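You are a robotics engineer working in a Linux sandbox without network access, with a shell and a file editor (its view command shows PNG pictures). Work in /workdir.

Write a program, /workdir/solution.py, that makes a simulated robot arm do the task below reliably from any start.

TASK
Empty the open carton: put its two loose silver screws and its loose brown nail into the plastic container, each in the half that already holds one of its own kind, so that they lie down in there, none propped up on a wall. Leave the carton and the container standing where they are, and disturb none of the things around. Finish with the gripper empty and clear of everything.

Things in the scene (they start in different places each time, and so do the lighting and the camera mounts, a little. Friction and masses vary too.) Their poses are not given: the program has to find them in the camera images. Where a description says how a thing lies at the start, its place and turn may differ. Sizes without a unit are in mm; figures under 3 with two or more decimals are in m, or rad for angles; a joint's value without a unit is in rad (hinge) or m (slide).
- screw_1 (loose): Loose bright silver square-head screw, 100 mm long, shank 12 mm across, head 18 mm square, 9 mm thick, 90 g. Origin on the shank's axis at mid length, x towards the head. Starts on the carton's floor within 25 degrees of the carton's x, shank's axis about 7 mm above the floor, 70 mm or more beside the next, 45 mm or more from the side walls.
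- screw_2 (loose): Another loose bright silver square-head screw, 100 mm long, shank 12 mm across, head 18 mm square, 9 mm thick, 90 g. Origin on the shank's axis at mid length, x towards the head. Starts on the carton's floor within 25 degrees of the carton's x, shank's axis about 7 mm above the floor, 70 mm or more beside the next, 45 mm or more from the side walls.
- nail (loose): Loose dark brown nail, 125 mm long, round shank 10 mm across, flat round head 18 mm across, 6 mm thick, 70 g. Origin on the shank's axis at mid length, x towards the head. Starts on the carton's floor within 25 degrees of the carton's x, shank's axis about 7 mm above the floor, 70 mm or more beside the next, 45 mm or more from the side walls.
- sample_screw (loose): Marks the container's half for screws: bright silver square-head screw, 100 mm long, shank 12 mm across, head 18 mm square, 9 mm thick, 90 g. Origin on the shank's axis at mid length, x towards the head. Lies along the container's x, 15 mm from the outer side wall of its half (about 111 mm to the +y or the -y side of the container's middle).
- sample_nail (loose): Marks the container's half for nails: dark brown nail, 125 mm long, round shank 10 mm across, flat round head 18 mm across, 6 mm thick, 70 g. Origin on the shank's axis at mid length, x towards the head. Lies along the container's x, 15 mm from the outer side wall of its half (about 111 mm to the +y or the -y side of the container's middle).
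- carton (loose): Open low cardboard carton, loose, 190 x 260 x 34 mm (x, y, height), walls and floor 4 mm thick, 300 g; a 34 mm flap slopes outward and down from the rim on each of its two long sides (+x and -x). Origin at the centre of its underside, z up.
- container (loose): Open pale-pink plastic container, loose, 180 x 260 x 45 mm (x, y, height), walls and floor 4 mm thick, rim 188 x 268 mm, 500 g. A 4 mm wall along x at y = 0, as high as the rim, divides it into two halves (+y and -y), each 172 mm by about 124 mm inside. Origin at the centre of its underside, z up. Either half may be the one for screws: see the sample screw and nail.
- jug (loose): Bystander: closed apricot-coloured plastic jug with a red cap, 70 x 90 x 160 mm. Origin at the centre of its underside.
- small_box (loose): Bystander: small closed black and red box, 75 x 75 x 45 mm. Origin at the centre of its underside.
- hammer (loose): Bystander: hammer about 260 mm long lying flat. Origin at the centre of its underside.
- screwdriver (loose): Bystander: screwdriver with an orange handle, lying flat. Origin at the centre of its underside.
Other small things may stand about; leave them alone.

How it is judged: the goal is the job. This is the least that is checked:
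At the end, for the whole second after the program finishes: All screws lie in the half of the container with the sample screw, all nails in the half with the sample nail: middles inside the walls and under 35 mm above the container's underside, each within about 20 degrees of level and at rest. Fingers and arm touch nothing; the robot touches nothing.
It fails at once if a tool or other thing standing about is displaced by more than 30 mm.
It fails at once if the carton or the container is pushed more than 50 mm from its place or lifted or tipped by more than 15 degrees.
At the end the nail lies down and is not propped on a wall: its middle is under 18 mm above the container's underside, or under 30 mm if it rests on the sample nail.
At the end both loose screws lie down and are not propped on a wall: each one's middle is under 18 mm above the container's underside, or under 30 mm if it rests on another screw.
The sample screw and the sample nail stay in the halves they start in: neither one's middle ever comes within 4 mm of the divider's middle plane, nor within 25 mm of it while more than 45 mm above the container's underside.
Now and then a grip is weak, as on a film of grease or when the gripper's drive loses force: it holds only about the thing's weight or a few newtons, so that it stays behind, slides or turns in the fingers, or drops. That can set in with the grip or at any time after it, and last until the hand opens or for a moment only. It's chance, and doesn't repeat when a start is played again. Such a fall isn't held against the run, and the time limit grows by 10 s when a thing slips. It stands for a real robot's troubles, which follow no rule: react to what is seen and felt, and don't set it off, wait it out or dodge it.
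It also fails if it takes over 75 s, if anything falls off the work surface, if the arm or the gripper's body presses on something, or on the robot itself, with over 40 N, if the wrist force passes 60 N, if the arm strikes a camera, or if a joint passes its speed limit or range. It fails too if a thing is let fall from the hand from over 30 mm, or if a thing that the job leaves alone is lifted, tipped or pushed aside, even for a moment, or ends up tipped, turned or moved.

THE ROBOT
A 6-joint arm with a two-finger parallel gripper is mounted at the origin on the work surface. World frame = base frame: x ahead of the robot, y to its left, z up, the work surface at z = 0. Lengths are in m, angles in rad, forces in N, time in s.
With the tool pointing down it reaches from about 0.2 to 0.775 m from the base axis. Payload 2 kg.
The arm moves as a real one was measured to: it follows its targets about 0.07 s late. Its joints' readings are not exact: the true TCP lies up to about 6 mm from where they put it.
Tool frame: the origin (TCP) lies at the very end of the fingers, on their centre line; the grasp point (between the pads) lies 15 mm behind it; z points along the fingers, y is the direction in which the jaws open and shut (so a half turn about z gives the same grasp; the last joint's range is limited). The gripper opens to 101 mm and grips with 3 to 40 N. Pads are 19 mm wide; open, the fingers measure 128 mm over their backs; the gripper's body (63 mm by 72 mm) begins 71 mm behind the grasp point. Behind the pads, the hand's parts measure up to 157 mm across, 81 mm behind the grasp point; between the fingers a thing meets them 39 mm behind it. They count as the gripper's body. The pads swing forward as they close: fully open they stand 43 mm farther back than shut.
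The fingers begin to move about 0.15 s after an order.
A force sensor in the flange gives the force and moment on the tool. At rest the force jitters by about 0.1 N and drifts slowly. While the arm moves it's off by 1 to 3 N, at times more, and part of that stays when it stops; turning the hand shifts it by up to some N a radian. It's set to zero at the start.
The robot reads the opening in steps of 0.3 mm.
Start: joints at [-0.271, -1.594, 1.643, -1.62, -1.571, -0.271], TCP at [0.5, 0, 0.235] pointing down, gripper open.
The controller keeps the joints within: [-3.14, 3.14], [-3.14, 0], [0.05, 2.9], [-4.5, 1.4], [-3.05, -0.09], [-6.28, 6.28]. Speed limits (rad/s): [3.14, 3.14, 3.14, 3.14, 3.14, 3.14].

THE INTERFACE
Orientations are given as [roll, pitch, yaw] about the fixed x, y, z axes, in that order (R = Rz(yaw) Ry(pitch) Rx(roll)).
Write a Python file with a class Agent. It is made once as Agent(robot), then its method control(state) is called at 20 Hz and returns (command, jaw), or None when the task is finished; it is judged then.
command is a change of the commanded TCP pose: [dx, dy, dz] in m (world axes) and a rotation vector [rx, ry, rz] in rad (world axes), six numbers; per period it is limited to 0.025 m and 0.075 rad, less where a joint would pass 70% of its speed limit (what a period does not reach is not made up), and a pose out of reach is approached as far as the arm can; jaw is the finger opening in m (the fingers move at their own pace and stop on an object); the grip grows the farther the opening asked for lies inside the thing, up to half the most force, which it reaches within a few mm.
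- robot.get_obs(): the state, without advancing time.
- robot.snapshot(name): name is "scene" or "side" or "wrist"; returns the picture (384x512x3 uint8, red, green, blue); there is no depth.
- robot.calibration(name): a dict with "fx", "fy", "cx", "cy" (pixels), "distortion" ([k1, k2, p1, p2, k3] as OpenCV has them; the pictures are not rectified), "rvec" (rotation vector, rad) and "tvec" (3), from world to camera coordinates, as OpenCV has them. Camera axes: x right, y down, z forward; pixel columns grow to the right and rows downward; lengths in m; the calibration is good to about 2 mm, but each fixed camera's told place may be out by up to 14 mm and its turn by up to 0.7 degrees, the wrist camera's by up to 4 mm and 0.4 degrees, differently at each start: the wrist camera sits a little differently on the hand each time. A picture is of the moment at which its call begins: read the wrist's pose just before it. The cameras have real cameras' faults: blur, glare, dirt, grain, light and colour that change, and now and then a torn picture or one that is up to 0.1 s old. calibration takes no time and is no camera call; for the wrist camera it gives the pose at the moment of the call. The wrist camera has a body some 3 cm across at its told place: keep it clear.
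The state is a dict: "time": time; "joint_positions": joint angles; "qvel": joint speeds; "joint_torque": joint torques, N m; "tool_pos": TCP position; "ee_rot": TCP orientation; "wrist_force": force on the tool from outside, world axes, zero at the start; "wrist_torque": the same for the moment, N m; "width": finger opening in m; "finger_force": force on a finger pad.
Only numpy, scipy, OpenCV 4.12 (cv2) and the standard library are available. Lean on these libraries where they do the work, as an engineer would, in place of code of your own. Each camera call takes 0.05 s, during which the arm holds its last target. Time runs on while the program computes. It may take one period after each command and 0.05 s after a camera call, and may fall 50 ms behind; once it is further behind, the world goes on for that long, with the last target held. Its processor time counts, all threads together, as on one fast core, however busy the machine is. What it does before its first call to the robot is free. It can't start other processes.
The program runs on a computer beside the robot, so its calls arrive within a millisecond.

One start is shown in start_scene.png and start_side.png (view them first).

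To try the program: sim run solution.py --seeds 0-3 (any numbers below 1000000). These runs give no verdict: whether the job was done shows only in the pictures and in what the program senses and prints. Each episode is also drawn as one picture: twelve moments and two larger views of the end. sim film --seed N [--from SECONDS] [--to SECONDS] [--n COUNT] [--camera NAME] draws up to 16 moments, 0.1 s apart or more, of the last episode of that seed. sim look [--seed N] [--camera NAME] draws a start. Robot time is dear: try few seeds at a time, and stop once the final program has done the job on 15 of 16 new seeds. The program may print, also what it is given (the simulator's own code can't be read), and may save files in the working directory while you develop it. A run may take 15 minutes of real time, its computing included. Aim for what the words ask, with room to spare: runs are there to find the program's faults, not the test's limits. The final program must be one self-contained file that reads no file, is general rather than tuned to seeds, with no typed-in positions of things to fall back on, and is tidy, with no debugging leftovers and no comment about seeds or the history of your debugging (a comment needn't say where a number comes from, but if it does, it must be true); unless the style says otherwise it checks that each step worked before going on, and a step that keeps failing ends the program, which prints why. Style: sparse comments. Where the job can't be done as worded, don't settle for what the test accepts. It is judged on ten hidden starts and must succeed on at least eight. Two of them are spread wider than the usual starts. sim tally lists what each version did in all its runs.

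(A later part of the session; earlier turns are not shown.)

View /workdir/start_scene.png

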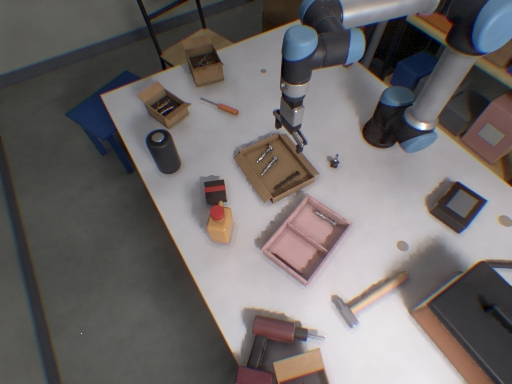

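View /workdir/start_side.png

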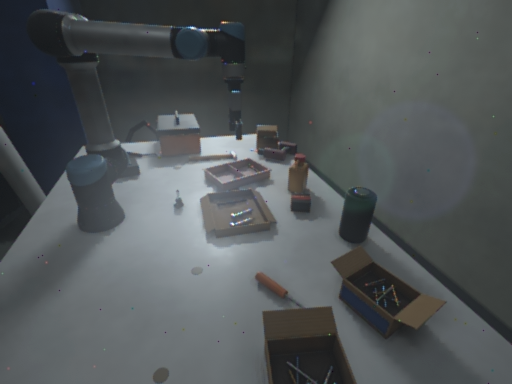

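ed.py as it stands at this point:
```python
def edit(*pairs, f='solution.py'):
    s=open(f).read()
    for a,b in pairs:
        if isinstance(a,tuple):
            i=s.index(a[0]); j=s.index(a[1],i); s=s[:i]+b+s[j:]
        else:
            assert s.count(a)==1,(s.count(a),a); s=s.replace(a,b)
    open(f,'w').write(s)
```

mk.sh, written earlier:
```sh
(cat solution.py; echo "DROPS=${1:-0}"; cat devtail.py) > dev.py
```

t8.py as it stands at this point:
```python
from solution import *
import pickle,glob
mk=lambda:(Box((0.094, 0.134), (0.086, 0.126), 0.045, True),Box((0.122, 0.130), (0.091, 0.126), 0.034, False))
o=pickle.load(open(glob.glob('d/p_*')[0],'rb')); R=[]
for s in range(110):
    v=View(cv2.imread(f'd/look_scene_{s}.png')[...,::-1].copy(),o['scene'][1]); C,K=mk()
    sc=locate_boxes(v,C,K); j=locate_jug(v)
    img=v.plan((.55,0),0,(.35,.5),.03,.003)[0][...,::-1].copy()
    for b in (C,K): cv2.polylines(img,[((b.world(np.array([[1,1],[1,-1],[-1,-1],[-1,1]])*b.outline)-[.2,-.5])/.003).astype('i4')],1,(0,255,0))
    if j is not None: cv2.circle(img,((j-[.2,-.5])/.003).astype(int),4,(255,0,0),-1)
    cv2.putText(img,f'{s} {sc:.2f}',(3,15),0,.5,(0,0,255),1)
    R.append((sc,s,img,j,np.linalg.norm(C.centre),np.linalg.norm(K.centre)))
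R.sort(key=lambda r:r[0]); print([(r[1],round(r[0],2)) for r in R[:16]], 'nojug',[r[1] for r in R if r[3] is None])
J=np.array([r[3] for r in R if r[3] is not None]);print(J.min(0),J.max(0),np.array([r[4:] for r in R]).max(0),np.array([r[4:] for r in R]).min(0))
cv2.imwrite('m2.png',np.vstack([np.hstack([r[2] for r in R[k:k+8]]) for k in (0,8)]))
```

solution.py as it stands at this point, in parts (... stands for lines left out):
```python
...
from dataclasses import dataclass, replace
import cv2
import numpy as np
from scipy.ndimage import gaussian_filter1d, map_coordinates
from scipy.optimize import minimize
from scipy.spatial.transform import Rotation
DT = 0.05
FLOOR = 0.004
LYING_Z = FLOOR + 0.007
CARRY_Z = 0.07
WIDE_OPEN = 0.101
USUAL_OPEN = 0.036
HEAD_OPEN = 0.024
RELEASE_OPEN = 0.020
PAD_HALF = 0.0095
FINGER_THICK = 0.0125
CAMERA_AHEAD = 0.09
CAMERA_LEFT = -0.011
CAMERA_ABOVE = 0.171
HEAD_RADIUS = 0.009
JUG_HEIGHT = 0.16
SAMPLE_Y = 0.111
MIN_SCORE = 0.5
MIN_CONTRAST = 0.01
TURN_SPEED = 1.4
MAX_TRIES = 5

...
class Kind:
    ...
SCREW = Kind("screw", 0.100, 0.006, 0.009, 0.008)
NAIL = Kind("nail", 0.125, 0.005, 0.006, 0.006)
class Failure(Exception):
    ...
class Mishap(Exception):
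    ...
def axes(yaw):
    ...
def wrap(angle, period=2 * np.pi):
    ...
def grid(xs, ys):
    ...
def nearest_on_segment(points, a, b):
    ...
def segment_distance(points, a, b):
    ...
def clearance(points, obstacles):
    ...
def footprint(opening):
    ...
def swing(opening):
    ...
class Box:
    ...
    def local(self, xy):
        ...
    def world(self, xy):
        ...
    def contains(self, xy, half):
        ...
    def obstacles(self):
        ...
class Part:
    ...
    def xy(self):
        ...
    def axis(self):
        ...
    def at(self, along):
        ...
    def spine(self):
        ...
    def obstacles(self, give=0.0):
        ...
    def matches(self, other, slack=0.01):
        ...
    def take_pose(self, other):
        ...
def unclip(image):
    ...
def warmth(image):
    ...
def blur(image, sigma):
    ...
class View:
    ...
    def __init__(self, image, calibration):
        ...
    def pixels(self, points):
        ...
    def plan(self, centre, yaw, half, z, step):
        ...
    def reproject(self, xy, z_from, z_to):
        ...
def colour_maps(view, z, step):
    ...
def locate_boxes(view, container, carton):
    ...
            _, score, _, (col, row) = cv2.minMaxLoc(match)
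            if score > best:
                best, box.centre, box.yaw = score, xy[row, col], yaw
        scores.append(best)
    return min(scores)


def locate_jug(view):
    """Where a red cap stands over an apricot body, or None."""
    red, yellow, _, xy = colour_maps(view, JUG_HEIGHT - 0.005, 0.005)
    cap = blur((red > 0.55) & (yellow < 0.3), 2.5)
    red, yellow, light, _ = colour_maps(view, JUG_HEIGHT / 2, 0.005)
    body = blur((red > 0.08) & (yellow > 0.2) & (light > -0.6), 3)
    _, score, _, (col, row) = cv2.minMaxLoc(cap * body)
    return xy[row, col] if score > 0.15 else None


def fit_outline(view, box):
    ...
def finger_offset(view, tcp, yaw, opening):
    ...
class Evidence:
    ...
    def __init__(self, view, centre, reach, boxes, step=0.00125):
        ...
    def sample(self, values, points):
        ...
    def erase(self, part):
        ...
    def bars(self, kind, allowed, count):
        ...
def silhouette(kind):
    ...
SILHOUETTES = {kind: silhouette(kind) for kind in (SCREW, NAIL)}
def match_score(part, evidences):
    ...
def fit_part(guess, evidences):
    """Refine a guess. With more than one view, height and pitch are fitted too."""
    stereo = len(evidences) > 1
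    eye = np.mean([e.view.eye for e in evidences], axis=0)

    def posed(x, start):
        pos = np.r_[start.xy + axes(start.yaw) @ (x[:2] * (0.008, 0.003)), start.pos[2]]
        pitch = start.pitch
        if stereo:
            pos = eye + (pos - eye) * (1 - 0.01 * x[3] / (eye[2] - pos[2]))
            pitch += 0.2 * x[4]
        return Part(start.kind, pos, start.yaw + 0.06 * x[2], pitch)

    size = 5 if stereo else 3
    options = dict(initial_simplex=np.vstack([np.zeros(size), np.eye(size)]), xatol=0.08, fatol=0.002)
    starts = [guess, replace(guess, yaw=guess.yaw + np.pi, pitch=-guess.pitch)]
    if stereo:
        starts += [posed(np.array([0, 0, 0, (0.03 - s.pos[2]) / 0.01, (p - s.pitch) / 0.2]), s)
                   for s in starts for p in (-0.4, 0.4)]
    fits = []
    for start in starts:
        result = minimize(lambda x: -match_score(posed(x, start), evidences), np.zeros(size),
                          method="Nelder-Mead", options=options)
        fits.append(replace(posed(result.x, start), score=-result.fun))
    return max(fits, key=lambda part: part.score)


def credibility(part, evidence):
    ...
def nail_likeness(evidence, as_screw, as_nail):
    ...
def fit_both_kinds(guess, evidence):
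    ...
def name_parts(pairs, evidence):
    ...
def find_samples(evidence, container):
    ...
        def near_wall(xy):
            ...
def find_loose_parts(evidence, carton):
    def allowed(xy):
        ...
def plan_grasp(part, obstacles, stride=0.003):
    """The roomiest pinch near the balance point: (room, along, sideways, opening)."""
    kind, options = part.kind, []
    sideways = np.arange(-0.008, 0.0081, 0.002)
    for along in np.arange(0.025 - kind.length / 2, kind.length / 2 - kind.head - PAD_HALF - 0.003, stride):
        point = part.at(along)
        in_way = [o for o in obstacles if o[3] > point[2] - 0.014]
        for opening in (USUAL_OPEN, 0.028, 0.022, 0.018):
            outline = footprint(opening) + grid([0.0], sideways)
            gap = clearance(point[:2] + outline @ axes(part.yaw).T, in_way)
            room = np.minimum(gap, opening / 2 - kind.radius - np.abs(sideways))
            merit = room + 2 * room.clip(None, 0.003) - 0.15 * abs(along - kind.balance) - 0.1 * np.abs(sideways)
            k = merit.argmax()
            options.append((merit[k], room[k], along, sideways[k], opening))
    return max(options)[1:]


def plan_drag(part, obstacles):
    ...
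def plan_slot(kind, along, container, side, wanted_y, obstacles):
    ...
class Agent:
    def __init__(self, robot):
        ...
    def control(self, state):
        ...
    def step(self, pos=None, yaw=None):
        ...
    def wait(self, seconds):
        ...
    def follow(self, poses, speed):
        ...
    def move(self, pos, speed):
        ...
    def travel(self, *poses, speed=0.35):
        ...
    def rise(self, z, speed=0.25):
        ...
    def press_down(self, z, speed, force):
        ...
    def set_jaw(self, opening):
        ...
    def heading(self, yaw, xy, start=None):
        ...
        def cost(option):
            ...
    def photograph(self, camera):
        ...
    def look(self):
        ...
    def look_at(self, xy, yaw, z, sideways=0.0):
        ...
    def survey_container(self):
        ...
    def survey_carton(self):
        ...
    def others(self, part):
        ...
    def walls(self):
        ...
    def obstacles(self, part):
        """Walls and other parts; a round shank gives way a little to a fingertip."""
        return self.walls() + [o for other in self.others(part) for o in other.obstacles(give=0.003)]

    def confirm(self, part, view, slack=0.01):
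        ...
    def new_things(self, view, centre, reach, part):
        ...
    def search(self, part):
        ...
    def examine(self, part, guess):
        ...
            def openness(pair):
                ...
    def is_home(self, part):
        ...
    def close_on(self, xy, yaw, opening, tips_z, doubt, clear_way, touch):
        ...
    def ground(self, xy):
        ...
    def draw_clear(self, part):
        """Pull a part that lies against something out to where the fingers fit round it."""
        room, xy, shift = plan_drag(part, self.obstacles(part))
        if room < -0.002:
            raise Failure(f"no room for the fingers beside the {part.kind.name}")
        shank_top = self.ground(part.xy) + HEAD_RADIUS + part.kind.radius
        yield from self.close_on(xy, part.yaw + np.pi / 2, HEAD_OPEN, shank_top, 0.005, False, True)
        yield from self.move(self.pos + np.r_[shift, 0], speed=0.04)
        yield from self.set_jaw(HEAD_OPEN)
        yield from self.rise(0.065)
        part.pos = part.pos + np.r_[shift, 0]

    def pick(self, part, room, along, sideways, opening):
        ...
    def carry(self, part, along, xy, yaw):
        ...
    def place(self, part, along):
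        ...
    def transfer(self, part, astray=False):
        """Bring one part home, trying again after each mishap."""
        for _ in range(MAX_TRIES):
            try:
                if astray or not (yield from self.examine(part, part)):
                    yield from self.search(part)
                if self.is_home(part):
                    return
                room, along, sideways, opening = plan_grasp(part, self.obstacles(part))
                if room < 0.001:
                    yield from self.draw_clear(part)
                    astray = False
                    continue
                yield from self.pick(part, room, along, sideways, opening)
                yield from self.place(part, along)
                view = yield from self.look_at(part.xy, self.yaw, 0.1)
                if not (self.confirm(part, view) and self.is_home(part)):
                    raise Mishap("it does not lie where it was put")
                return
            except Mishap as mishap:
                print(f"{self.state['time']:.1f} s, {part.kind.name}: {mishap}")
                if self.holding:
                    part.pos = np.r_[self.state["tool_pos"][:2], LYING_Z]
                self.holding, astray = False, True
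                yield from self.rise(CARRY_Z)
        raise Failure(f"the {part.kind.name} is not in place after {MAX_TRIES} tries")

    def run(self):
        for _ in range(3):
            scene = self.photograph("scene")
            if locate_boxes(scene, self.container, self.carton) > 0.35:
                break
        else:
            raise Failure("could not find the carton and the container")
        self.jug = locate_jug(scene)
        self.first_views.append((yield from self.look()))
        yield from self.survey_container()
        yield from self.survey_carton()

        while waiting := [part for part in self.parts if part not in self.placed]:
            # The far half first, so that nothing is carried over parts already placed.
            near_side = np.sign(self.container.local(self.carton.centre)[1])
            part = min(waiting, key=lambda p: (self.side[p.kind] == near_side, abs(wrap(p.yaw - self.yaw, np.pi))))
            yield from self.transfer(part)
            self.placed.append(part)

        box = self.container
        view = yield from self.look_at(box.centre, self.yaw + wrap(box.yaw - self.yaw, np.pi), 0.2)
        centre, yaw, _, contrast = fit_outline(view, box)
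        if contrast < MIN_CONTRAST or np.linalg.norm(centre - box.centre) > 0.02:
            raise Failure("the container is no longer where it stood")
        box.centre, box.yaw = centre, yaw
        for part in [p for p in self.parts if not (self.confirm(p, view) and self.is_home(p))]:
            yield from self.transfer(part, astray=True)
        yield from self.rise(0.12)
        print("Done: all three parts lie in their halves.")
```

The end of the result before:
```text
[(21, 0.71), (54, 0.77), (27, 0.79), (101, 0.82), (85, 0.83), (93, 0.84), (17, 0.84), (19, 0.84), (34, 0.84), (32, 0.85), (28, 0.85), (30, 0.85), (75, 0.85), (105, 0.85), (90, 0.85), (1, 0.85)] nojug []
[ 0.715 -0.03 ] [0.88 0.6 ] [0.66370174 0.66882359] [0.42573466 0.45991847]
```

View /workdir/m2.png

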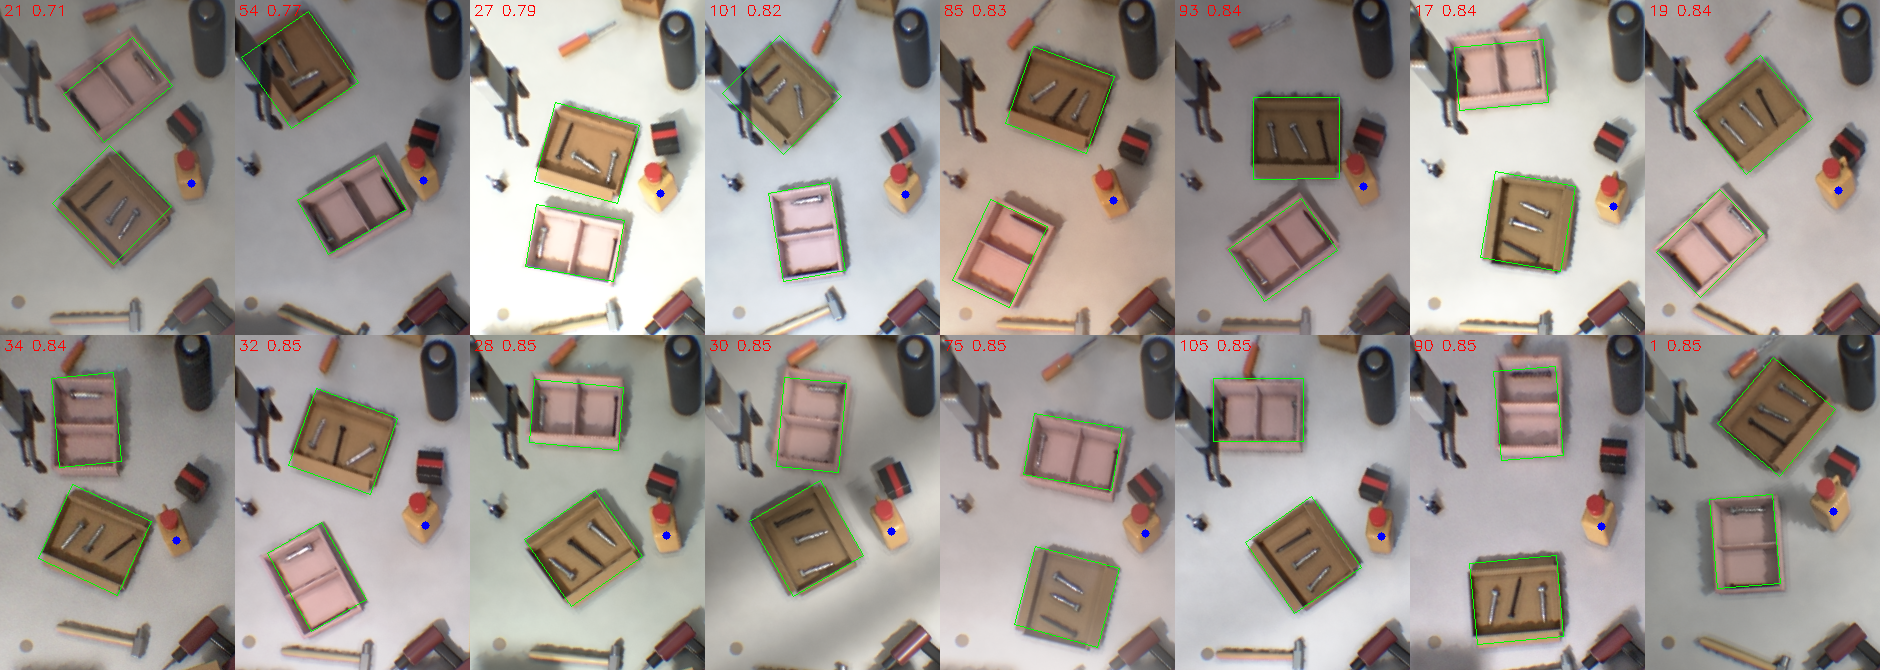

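```bash
cd /workdir; cat > e6.py <<'E'
from ed import edit
edit(
('''def locate_jug(view):
    """Where a red cap stands over an apricot body, or None."""''','''def locate_jug(view, container, carton):
    """Where a red cap stands over an apricot body near the boxes, or None."""'''),
('''    _, score, _, (col, row) = cv2.minMaxLoc(cap * body)''','''    near = segment_distance(xy, container.centre, carton.centre) < 0.33
    _, score, _, (col, row) = cv2.minMaxLoc(cap * body * near)'''),
('locate_jug(scene)','locate_jug(scene, self.container, self.carton)'),
('''    size = 5 if stereo else 3
''','''    def cost(x, start):
        part = posed(x, start)
        low_end = part.pos[2] - abs(np.sin(part.pitch)) * part.kind.length / 2
        unsupported = np.clip(abs(low_end - 0.006) - 0.008, 0, 0.025) if stereo else 0
        return 2 * unsupported - match_score(part, evidences)

    size = 5 if stereo else 3
'''),
('''        result = minimize(lambda x: -match_score(posed(x, start), evidences), np.zeros(size),
                          method="Nelder-Mead", options=options)''','''        result = minimize(cost, np.zeros(size), args=(start,), method="Nelder-Mead", options=options)'''),
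('opening / 2 - kind.radius - np.abs(sideways))','opening / 2 - kind.radius + GIVE - np.abs(sideways))'),
('''        """Walls and other parts; a round shank gives way a little to a fingertip."""
''',''),
('give=0.003','GIVE'),
('JUG_HEIGHT = ','GIVE = 0.0025  # a round shank slips aside from a fingertip that overlaps it this much\nJUG_HEIGHT = '),
('''        """Pull a part that lies against something out to where the fingers fit round it."""
        room, xy, shift = plan_drag(part, self.obstacles(part))
        if room < -0.002:
            raise Failure(f"no room for the fingers beside the {part.kind.name}")
''','''        """Pull a part that lies against something out into the open; returns whether there was a way."""
        if part.pos[2] > LYING_Z + 0.008 or abs(part.pitch) > 0.25:
            return False
        room, xy, shift = plan_drag(part, self.obstacles(part))
        if room < -0.002:
            return False
'''),
('''        part.pos = part.pos + np.r_[shift, 0]
''','''        part.take_pose(Part(part.kind, np.r_[part.xy + shift, LYING_Z], part.yaw))
        return True
'''),
('''                if room < 0.001:
                    yield from self.draw_clear(part)
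                    astray = False
                    continue
''','''                if room < 0.001 and (yield from self.draw_clear(part)):
                    astray = False
                    continue
                if room < -0.003:
                    raise Mishap("no room for the fingers beside it")
'''),
)
E
python3 e6.py; sed -i 's/j=locate_jug(v)/j=locate_jug(v,C,K)/' t8.py; python3 t8.py; sed -n '/^# -.* robot/,$p' solution.py; awk 'length>120' solution.py
```

```bash
cd /workdir; sh mk.sh 1; sim run dev.py --seeds 24
```

```text
[(21, 0.71), (54, 0.77), (27, 0.79), (101, 0.82), (85, 0.83), (93, 0.84), (17, 0.84), (19, 0.84), (34, 0.84), (32, 0.85), (28, 0.85), (30, 0.85), (75, 0.85), (105, 0.85), (90, 0.85), (1, 0.85)] nojug [11, 51]
[ 0.715 -0.03 ] [0.88  0.155] [0.66370174 0.66882359] [0.42573466 0.45991847]
# ------------------------------------------------------------------- robot

class Agent:
    def __init__(self, robot):
        self.robot = robot
        self.state = robot.get_obs()
        self.pos = np.array(self.state["tool_pos"])
        self.yaw = self.state["ee_rot"][2]
        self.jaw = WIDE_OPEN
        self.holding = False
        self.container = Box((0.094, 0.134), (0.086, 0.126), 0.045, True)
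        self.carton = Box((0.122, 0.130), (0.091, 0.126), 0.034, False)
        self.boxes = self.container, self.carton
        self.jug = None
        self.eye_error = np.zeros(3)  # along the tool's heading, to its left, up
        self.table_z = 0.0  # TCP reading at which the shut fingers meet the table
        self.table_felt = False
        self.finger_offsets, self.first_views = [], []
        self.side = {}
        self.samples, self.parts, self.placed = [], [], []
        self.steps = self.run()

    def control(self, state):
        self.state = state
        try:
            return next(self.steps, None)
        except Failure as failure:
            print(f"Stopped: {failure}")
            return None

    # motion

    def step(self, pos=None, yaw=None):
        pos = self.pos if pos is None else pos
        yaw = self.yaw if yaw is None else yaw
        command = np.r_[pos - self.pos, 0, 0, yaw - self.yaw]
        self.pos, self.yaw = pos, yaw
        yield command, self.jaw
        if self.holding and self.state["width"] < 0.004:
            raise Mishap("it slipped from the fingers")

    def wait(self, seconds):
        for _ in range(round(seconds / DT)):
            yield from self.step()

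    def follow(self, poses, speed):
        """Pass through poses (x, y, z, yaw) with rounded corners and soft ends."""
        path = [np.r_[self.pos, self.yaw]]
        for pose in poses:
            change = pose - path[-1]
            seconds = max(np.linalg.norm(change[:3]) / speed, abs(change[3]) / TURN_SPEED, DT)
            path.extend(np.linspace(path[-1], pose, int(np.ceil(seconds / DT)) + 1)[1:])
        window = np.hanning(7)[1:-1]
        padded = np.pad(path, ((3, 4), (0, 0)), mode="edge")
        for pose in np.transpose([np.convolve(c, window / window.sum(), "valid") for c in padded.T]):
            yield from self.step(pose[:3], pose[3])

    def move(self, pos, speed):
        yield from self.follow([np.r_[pos, self.yaw]], speed)

    def travel(self, *poses, speed=0.35):
        """Move above the boxes, going round the jug."""
        route = [np.r_[self.pos, self.yaw]]
        for pose in poses:
            if self.jug is not None:
                ends = np.array([route[-1][:2], pose[:2]])
                away = nearest_on_segment(self.jug, *ends) - self.jug
                gap = np.linalg.norm(away)
                if gap < min(0.16, np.linalg.norm(ends - self.jug, axis=1).min() - 0.005):
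                    route.append(np.r_[self.jug + away * 0.17 / max(gap, 1e-6), (route[-1] + pose)[2:] / 2])
            route.append(pose)
        yield from self.follow(route[1:], speed)

    def rise(self, z, speed=0.25):
        if self.pos[2] < z:
            yield from self.move(np.r_[self.pos[:2], z], speed=speed)

    def press_down(self, z, speed, force):
        """Descend to z or to contact; returns the height of the contact, or None."""
        rest = self.state["wrist_force"][2]
        while self.pos[2] > z + 1e-6:
            yield from self.step(np.r_[self.pos[:2], max(z, self.pos[2] - speed * DT)])
            if self.state["wrist_force"][2] - rest > force:
                height = self.state["tool_pos"][2]
                yield from self.step(np.r_[self.pos[:2], height + 0.0003])
                return height
        return None

    def set_jaw(self, opening):
        self.jaw = opening
        for _ in range(30):
            if abs(self.state["width"] - opening) < 0.002:
                break
            yield from self.step()

    def heading(self, yaw, xy, start=None):
        """Of the tool yaws that give the same grasp at xy, the nearest that keeps the camera clear."""
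        start = self.yaw if start is None else start

        def cost(option):
            camera = xy + CAMERA_AHEAD * axes(option)[:, 0]
            exposed = segment_distance(camera, self.container.centre, self.carton.centre) - 0.125
            crowded = 0 if self.jug is None else 0.08 - np.linalg.norm(camera - self.jug)
            return abs(option - start) + 100 * (max(exposed, 0) + max(crowded, 0) + (abs(option) > 4))
        return min(start + wrap(yaw - start, np.pi) + np.pi * np.arange(-1, 2), key=cost)

    # seeing

    def photograph(self, camera):
        """The median of three pictures, which drops torn or stale ones."""
        calibration = self.robot.calibration(camera)
        a, b, c = (self.robot.snapshot(camera) for _ in range(3))
        return View(np.maximum(np.minimum(a, b), np.minimum(np.maximum(a, b), c)), calibration)

    def look(self):
        yield from self.wait(0.2)
        if np.linalg.norm(self.state["tool_pos"] - self.pos) > 0.002:
            # The arm does not make up for what it could not reach.
            yield from self.wait(0.3)
            self.pos = np.array(self.state["tool_pos"])
            self.yaw += wrap(self.state["ee_rot"][2] - self.yaw)
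        view = self.photograph("wrist")
        opening = self.state["width"]
        if opening > WIDE_OPEN - 0.002 and len(self.first_views) < 3:
            self.finger_offsets.append(finger_offset(view, self.state["tool_pos"], self.yaw, opening))
            self.eye_error[1] = np.median([o for o in self.finger_offsets if o is not None] or [0])
        view.eye = view.eye - np.r_[axes(self.yaw) @ self.eye_error[:2], self.eye_error[2]]
        tips = self.pos + np.r_[axes(self.yaw) @ (PAD_HALF + 0.002, 0), swing(opening)]
        view.last_row = view.pixels(tips)[1]
        return view

    def look_at(self, xy, yaw, z, sideways=0.0):
        """Photograph with xy in the middle of what the hand leaves in sight."""
        back = CAMERA_AHEAD - 0.14 * (z + CAMERA_ABOVE)
        stand = xy + axes(yaw) @ (-back, sideways - CAMERA_LEFT)
        stand *= np.clip(np.linalg.norm(stand), 0.25, 0.75) / np.linalg.norm(stand)
        if self.jug is not None and np.linalg.norm(stand - self.jug) < 0.12:
            z = max(z, JUG_HEIGHT + 0.02)
            yield from self.rise(z)
        yield from self.travel(np.r_[stand, z, yaw])
        return (yield from self.look())

    def survey_container(self):
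        box = self.container
        for z in (0.2, 0.23, 0.17):
            view = yield from self.look_at(box.centre, self.yaw + wrap(box.yaw - self.yaw, np.pi), z)
            centre, yaw, half, contrast = fit_outline(view, box)
            if contrast < MIN_CONTRAST:
                continue
            # The rim's apparent size tells the camera's true height.
            too_high = (view.eye[2] - box.height) * (1 - sum(box.outline) / half.sum())
            self.eye_error[2] += too_high
            view.eye[2] -= too_high
            box.centre, box.yaw = view.eye[:2] + (centre - view.eye[:2]) * sum(box.outline) / half.sum(), yaw
            self.samples, lead = find_samples(Evidence(view, box.centre, 0.19, self.boxes), box)
            if lead > 0.2:
                self.side = {s.kind: np.sign(box.local(s.xy)[1]) for s in self.samples}
                self.first_views.append(view)
                return
        raise Failure("could not make out the container and its samples")

    def survey_carton(self):
        box = self.carton
        for z in (0.23, 0.26, 0.2):
            view = yield from self.look_at(box.centre, self.yaw + wrap(box.yaw - self.yaw, np.pi / 2), z)
            centre, yaw, half, contrast = fit_outline(view, box)
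            if contrast < MIN_CONTRAST:
                continue
            box.yaw = yaw + (np.pi / 2 if half[0] > half[1] else 0)
            # The flaps' edges hang lower than the rim.
            across = axes(box.yaw)[:, 0]
            box.centre = centre + across * (across @ (view.reproject(centre, box.height, 0.02) - centre))
            self.parts, lead = find_loose_parts(Evidence(view, box.centre, 0.19, self.boxes), box)
            if lead > 0.2 and all(part.score > MIN_SCORE for part in self.parts):
                self.first_views.append(view)
                return
        raise Failure("could not make out two screws and a nail in the carton")

    def others(self, part):
        return [other for other in self.samples + self.parts if other is not part]

    def walls(self):
        return [o for box in self.boxes for o in box.obstacles()]

    def obstacles(self, part):
        return self.walls() + [o for other in self.others(part) for o in other.obstacles(GIVE)]

    def confirm(self, part, view, slack=0.01):
        """Update the part's pose if the view shows it where it is believed to be."""
        fit = fit_part(part, [Evidence(view, part.xy, 0.11, self.boxes)])
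        found = fit.score > MIN_SCORE and part.matches(fit, slack)
        if found:
            part.take_pose(fit)
        return found

    def new_things(self, view, centre, reach, part):
        """Evidence without the other parts and without what stood outside the boxes from the start."""
        evidence = Evidence(view, centre, reach, self.boxes)
        outside = ~np.any([box.contains(evidence.xy, np.add(box.outline, 0.02)) for box in self.boxes], axis=0)
        if outside[np.linalg.norm(evidence.xy - centre, axis=-1) < reach - 0.06].any():
            before = np.max([Evidence(first, centre, reach, self.boxes).maps[part.kind]
                             for first in self.first_views], axis=0)
            values = evidence.maps[part.kind]
            values -= outside * np.minimum(values, cv2.dilate(before, np.ones((5, 5)))).clip(0)
        for other in self.others(part):
            evidence.erase(other)
        return evidence

    def search(self, part):
        """Find a part that has gone astray, starting where it was last known."""
        last = part.xy
        ring = last + 0.15 * np.array([axes(self.yaw + k * np.pi / 2)[:, 0] for k in (0, 2, 1, 3)])
        boxes = sorted((box.centre for box in self.boxes), key=lambda c: np.linalg.norm(c - last))
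        self.jaw, dismissed = USUAL_OPEN, []
        for needed, spot in zip((0.55,) * 7 + (0.35,), (last, *boxes, *ring, last)):
            view = yield from self.look_at(spot, self.yaw, 0.2)
            for other in self.others(part):
                if np.linalg.norm(other.xy - spot) < 0.15:
                    self.confirm(other, view)
            evidence = self.new_things(view, spot, 0.24, part)
            guesses = evidence.bars(part.kind, lambda xy: np.linalg.norm(xy - spot, axis=-1) < 0.2, 5)
            fits = [fit_part(guess, [evidence]) for guess in guesses]
            merits = [credibility(fit, evidence) - 0.2 * np.linalg.norm(fit.xy - last)
                      - 0.15 * sum(fit.matches(old) for old in dismissed) for fit in fits]
            if max(merits) > needed:
                best = fits[np.argmax(merits)]
                if (yield from self.examine(part, best)):
                    return
                dismissed.append(best)
        raise Failure(f"lost the {part.kind.name} and could not find it again")

    def examine(self, part, guess):
        """Look closely at a guess and adopt what is seen. A part that may be propped up takes two views."""
        self.jaw = USUAL_OPEN
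        yaw, spine = self.heading(guess.yaw, guess.xy), guess.spine()[:, :2]
        offsets, z = (0,), 0.09
        if clearance(spine, self.obstacles(part)) < 0.01:
            def openness(pair):
                at_rim = spine + 0.12 * np.multiply.outer(pair, axes(yaw)[:, 1])[:, None]
                return round(clearance(at_rim[:, :, None], self.walls()).clip(-0.002, 0.008).mean(1).min(), 3)
            offsets, z = max([(-0.045, 0.045), (0, 0.075), (0, -0.075)], key=openness), 0.12
        evidences = []
        for sideways in offsets:
            view = yield from self.look_at(guess.xy, yaw, z, sideways)
            evidences.append(self.new_things(view, guess.xy, 0.12, part))
        fit = fit_part(guess, evidences)
        found = fit.score > MIN_SCORE and max(credibility(fit, e) for e in evidences) > 0.45
        if found:
            part.take_pose(fit)
        return found

    def is_home(self, part):
        """In its own half and lying down, on the floor or across one of its kind."""
        x, y = self.container.local(part.xy)
        if not (abs(x) < self.container.inside[0] and 0.002 < y * self.side[part.kind] < self.container.inside[1]):
            return False
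        spine = part.spine()[:, :2]
        to_walls = clearance(spine[:, None], self.container.obstacles())
        if to_walls[1:-1].min() < -0.001 or to_walls[[0, -1]].max() < 0.004:
            return False
        alike = [o for other in self.others(part) if other.kind is part.kind for o in other.obstacles()]
        highest, steepest = (0.03, 0.3) if clearance(spine, alike) < 0.002 else (0.023, 0.2)
        return part.pos[2] < highest and abs(part.pitch) < steepest

    # handling

    def close_on(self, xy, yaw, opening, tips_z, doubt, clear_way, touch):
        """Lower the fingertips to tips_z, by feel if `touch`, and close them; returns the contact's error."""
        self.jaw = opening
        yield from self.travel(np.r_[xy, max(0.062, tips_z + 0.035), self.heading(yaw, xy)])
        yield from self.set_jaw(opening)
        goal = tips_z - swing(opening) + self.table_z
        yield from self.move(np.r_[xy, goal + doubt if clear_way else max(goal + doubt, 0.047)], speed=0.2)
        yield from self.wait(0.1)
        contact = yield from self.press_down(goal - 1.5 * doubt if touch else goal, 0.015, 4)
        if contact is not None and contact > goal + doubt + 0.002:
            raise Mishap("the fingers landed on something")
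        # The pads swing forward as they close.
        yield from self.step(self.pos + (0, 0, swing(opening) + 0.0002))
        self.jaw = 0.0
        yield from self.wait(0.27 + opening / 0.12)
        if not 0.002 < self.state["width"] < 0.0125 or self.state["finger_force"] < 6:
            yield from self.set_jaw(opening)
            raise Mishap("no firm grip")
        return 0.0 if contact is None else contact - goal

    def ground(self, xy):
        return FLOOR if any(box.contains(xy, box.inside) for box in self.boxes) else 0.0

    def draw_clear(self, part):
        """Pull a part that lies against something out into the open; returns whether there was a way."""
        if part.pos[2] > LYING_Z + 0.008 or abs(part.pitch) > 0.25:
            return False
        room, xy, shift = plan_drag(part, self.obstacles(part))
        if room < -0.002:
            return False
        shank_top = self.ground(part.xy) + HEAD_RADIUS + part.kind.radius
        yield from self.close_on(xy, part.yaw + np.pi / 2, HEAD_OPEN, shank_top, 0.005, False, True)
        yield from self.move(self.pos + np.r_[shift, 0], speed=0.04)
        yield from self.set_jaw(HEAD_OPEN)
        yield from self.rise(0.065)
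        part.take_pose(Part(part.kind, np.r_[part.xy + shift, LYING_Z], part.yaw))
        return True

    def pick(self, part, room, along, sideways, opening):
        point = part.at(along)
        xy = point[:2] + sideways * axes(part.yaw)[:, 1]
        ground = self.ground(xy)
        low = point[2] < ground + 0.018
        # Outside the boxes there may be things that are not modelled.
        clear_way = room > 0.005 and (ground > 0 or not low)
        doubt = 0.005 if self.table_felt else 0.009
        error = yield from self.close_on(xy, part.yaw, opening, ground if low else point[2] - 0.011,
                                         doubt, clear_way, low)
        if error and low and ground > 0 and room > 0.005 and abs(part.pitch) < 0.15:
            self.table_z, self.table_felt = self.table_z + error, True
        self.holding = True
        yield from self.rise(CARRY_Z + (0 if low else 0.02), speed=0.2)

    def carry(self, part, along, xy, yaw):
        """Bring the held part over xy, in line with yaw; returns where its head then points.

        It crosses the walls end-on: broadside, a dropped part would roll into the slot along one.
        """
        start, z, grip = self.pos[:2], self.pos[2], wrap(part.yaw - self.yaw)
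        way = xy - start
        poses, tool_yaw = [], self.yaw
        if np.linalg.norm(way) > 0.13:
            bearing = np.arctan2(way[1], way[0])
            ahead = axes(bearing)[:, 0]
            bearing = self.yaw + wrap(bearing - self.yaw, np.pi)
            tool_yaw = bearing + np.clip(wrap(yaw - bearing, np.pi), -0.35, 0.35)
            if self.carton.contains(start, self.carton.inside):
                # Turn where the part's ends stay over the carton.
                start = self.carton.world(self.carton.local(start).clip(-0.055, 0.055))
            poses = [np.r_[start, z, self.yaw],
                     np.r_[start + 0.04 * ahead, z, np.clip(self.yaw, bearing - 0.35, bearing + 0.35)],
                     np.r_[xy - 0.025 * ahead, z, tool_yaw]]
        tool_yaw = self.heading(yaw, xy, tool_yaw)
        stand = xy + along * axes(tool_yaw + grip)[:, 0]
        yield from self.travel(*poses, np.r_[stand, z, tool_yaw], speed=0.25)
        return tool_yaw + grip

    def place(self, part, along):
        kind = part.kind
        waiting = [p for p in self.parts if p.kind is kind and p not in self.placed]
        wanted_y = 0.054 if kind is NAIL else 0.075 if len(waiting) > 1 else 0.039
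        obstacles = [o for other in self.others(part) for o in other.obstacles()]
        room, xy, yaw = plan_slot(kind, along, self.container, self.side[kind], wanted_y, obstacles)
        head_yaw = yield from self.carry(part, along, xy, yaw)

        # A part that hangs askew turns level as it is pressed on the floor.
        floor = FLOOR + self.table_z
        yield from self.wait(0.1)
        contact = yield from self.press_down(floor + (0.007 if room > 0.002 else 0.035), 0.07, 12)
        if contact is None:
            yield from self.wait(0.1)
            yield from self.press_down(floor - 0.008, 0.015, 4 if room > 0.002 else 8)
        self.holding = False
        part.take_pose(Part(kind, np.r_[xy, LYING_Z], head_yaw))
        yield from self.step(self.pos + (0, 0, 0.0005))
        yield from self.set_jaw(RELEASE_OPEN)
        yield from self.rise(0.065, speed=0.2)

    def transfer(self, part, astray=False):
        """Bring one part home, trying again after each mishap."""
        for _ in range(MAX_TRIES):
            try:
                if astray or not (yield from self.examine(part, part)):
                    yield from self.search(part)
                if self.is_home(part):
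                    return
                room, along, sideways, opening = plan_grasp(part, self.obstacles(part))
                if room < 0.001 and (yield from self.draw_clear(part)):
                    astray = False
                    continue
                if room < -0.003:
                    raise Mishap("no room for the fingers beside it")
                yield from self.pick(part, room, along, sideways, opening)
                yield from self.place(part, along)
                view = yield from self.look_at(part.xy, self.yaw, 0.1)
                if not (self.confirm(part, view) and self.is_home(part)):
                    raise Mishap("it does not lie where it was put")
                return
            except Mishap as mishap:
                print(f"{self.state['time']:.1f} s, {part.kind.name}: {mishap}")
                if self.holding:
                    part.pos = np.r_[self.state["tool_pos"][:2], LYING_Z]
                self.holding, astray = False, True
                yield from self.rise(CARRY_Z)
        raise Failure(f"the {part.kind.name} is not in place after {MAX_TRIES} tries")

    def run(self):
        for _ in range(3):
            scene = self.photograph("scene")
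            if locate_boxes(scene, self.container, self.carton) > 0.35:
                break
        else:
            raise Failure("could not find the carton and the container")
        self.jug = locate_jug(scene, self.container, self.carton)
        self.first_views.append((yield from self.look()))
        yield from self.survey_container()
        yield from self.survey_carton()

        while waiting := [part for part in self.parts if part not in self.placed]:
            # The far half first, so that nothing is carried over parts already placed.
            near_side = np.sign(self.container.local(self.carton.centre)[1])
            part = min(waiting, key=lambda p: (self.side[p.kind] == near_side, abs(wrap(p.yaw - self.yaw, np.pi))))
            yield from self.transfer(part)
            self.placed.append(part)

        box = self.container
        view = yield from self.look_at(box.centre, self.yaw + wrap(box.yaw - self.yaw, np.pi), 0.2)
        centre, yaw, _, contrast = fit_outline(view, box)
        if contrast < MIN_CONTRAST or np.linalg.norm(centre - box.centre) > 0.02:
            raise Failure("the container is no longer where it stood")
        box.centre, box.yaw = centre, yaw
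        for part in [p for p in self.parts if not (self.confirm(p, view) and self.is_home(p))]:
            yield from self.transfer(part, astray=True)
        yield from self.rise(0.12)
        print("Done: all three parts lie in their halves.")
```

```text
seed 24: ran (43.85 s, 1.35 s of it while the program computed)
  peaks (forces smoothed over 0.04 s; joint_speed as a share of its limit): {'wrist_N': 18.9, 'joint_speed': 0.56}
  printed:
     outline [0.4801 0.2563] 2.2 [0.093 0.132] 0.049
     named [('nail', 0.17), ('screw', 0.82)] 1.89
     outline [ 0.6125 -0.1406] 1.71 [0.119 0.129] 0.071
     named [('screw', 0.94), ('screw', 0.92), ('nail', 0.89)] 2.28
     0.88 5.3 exam True 0.90 [ 0.6126 -0.1272  0.011 ] -0.0 cont [-0.3887  0.1182] cart [ 0.0121 -0.0019] False
     grasp [0.0155 0.0045 0.     0.036 ]
     8.6 held nail 0.0083 18.3 table -0.004052831399777121
    10.4 s, nail: it slipped from the fingers
     0.68 0.65 0.24 0.65 0.20 0.72 0.77 13.3 exam True 0.78 [0.517  0.2414 0.0253] 0.46 cont [-0.0343 -0.0211] cart [0.3904 0.0415] False
    
     grasp [ 0.0024 -0.0225  0.004   0.018 ]
     18.7 held nail 0.0086 18.6 table -0.004052831399777121
     22.1 confirm nail True 0.88 off 1.9
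     0.94 23.9 exam True 0.94 [ 0.5408 -0.141   0.011 ] -0.0 cont [-0.3577  0.1844] cart [0.0085 0.071 ] False
     grasp [0.0145 0.008  0.     0.036 ]
     26.7 held screw 0.0105 18.4 table -0.003928906005070371
     31.7 confirm screw True 0.90 off 1.6
     0.92 33.4 exam True 0.92 [ 0.6803 -0.1049  0.011 ] -0.0 cont [-0.4105  0.0504] cart [ 0.0247 -0.072 ] False
     grasp [0.0145 0.008  0.     0.036 ]
     36.3 held screw 0.0105 18.5 table -0.004307108440439508
     41.4 confirm screw True 0.92 off 1.4
     outline [0.4801 0.2564] 2.2 [0.0945 0.134 ] 0.047
    Done: all three parts lie in their halves.
     eye [ 0.      0.0026 -0.0043] [np.float64(0.0026000000000000003), np.float64(0.0026000000000000003), np.float64(0.0026000000000000003)] table -0.004307108440439508 [('nail', array([ 0.0005, -0.111 ])), ('screw', array([0.0062, 0.1099])), ('screw', array([-0.0007,  0.0728])), ('screw', array([-0.0009,  0.0373])), ('nail', array([-0.0003, -0.0527]))]
seed 24 drawn, picture: /workdir/pics/film_17_24.png
1 run
```

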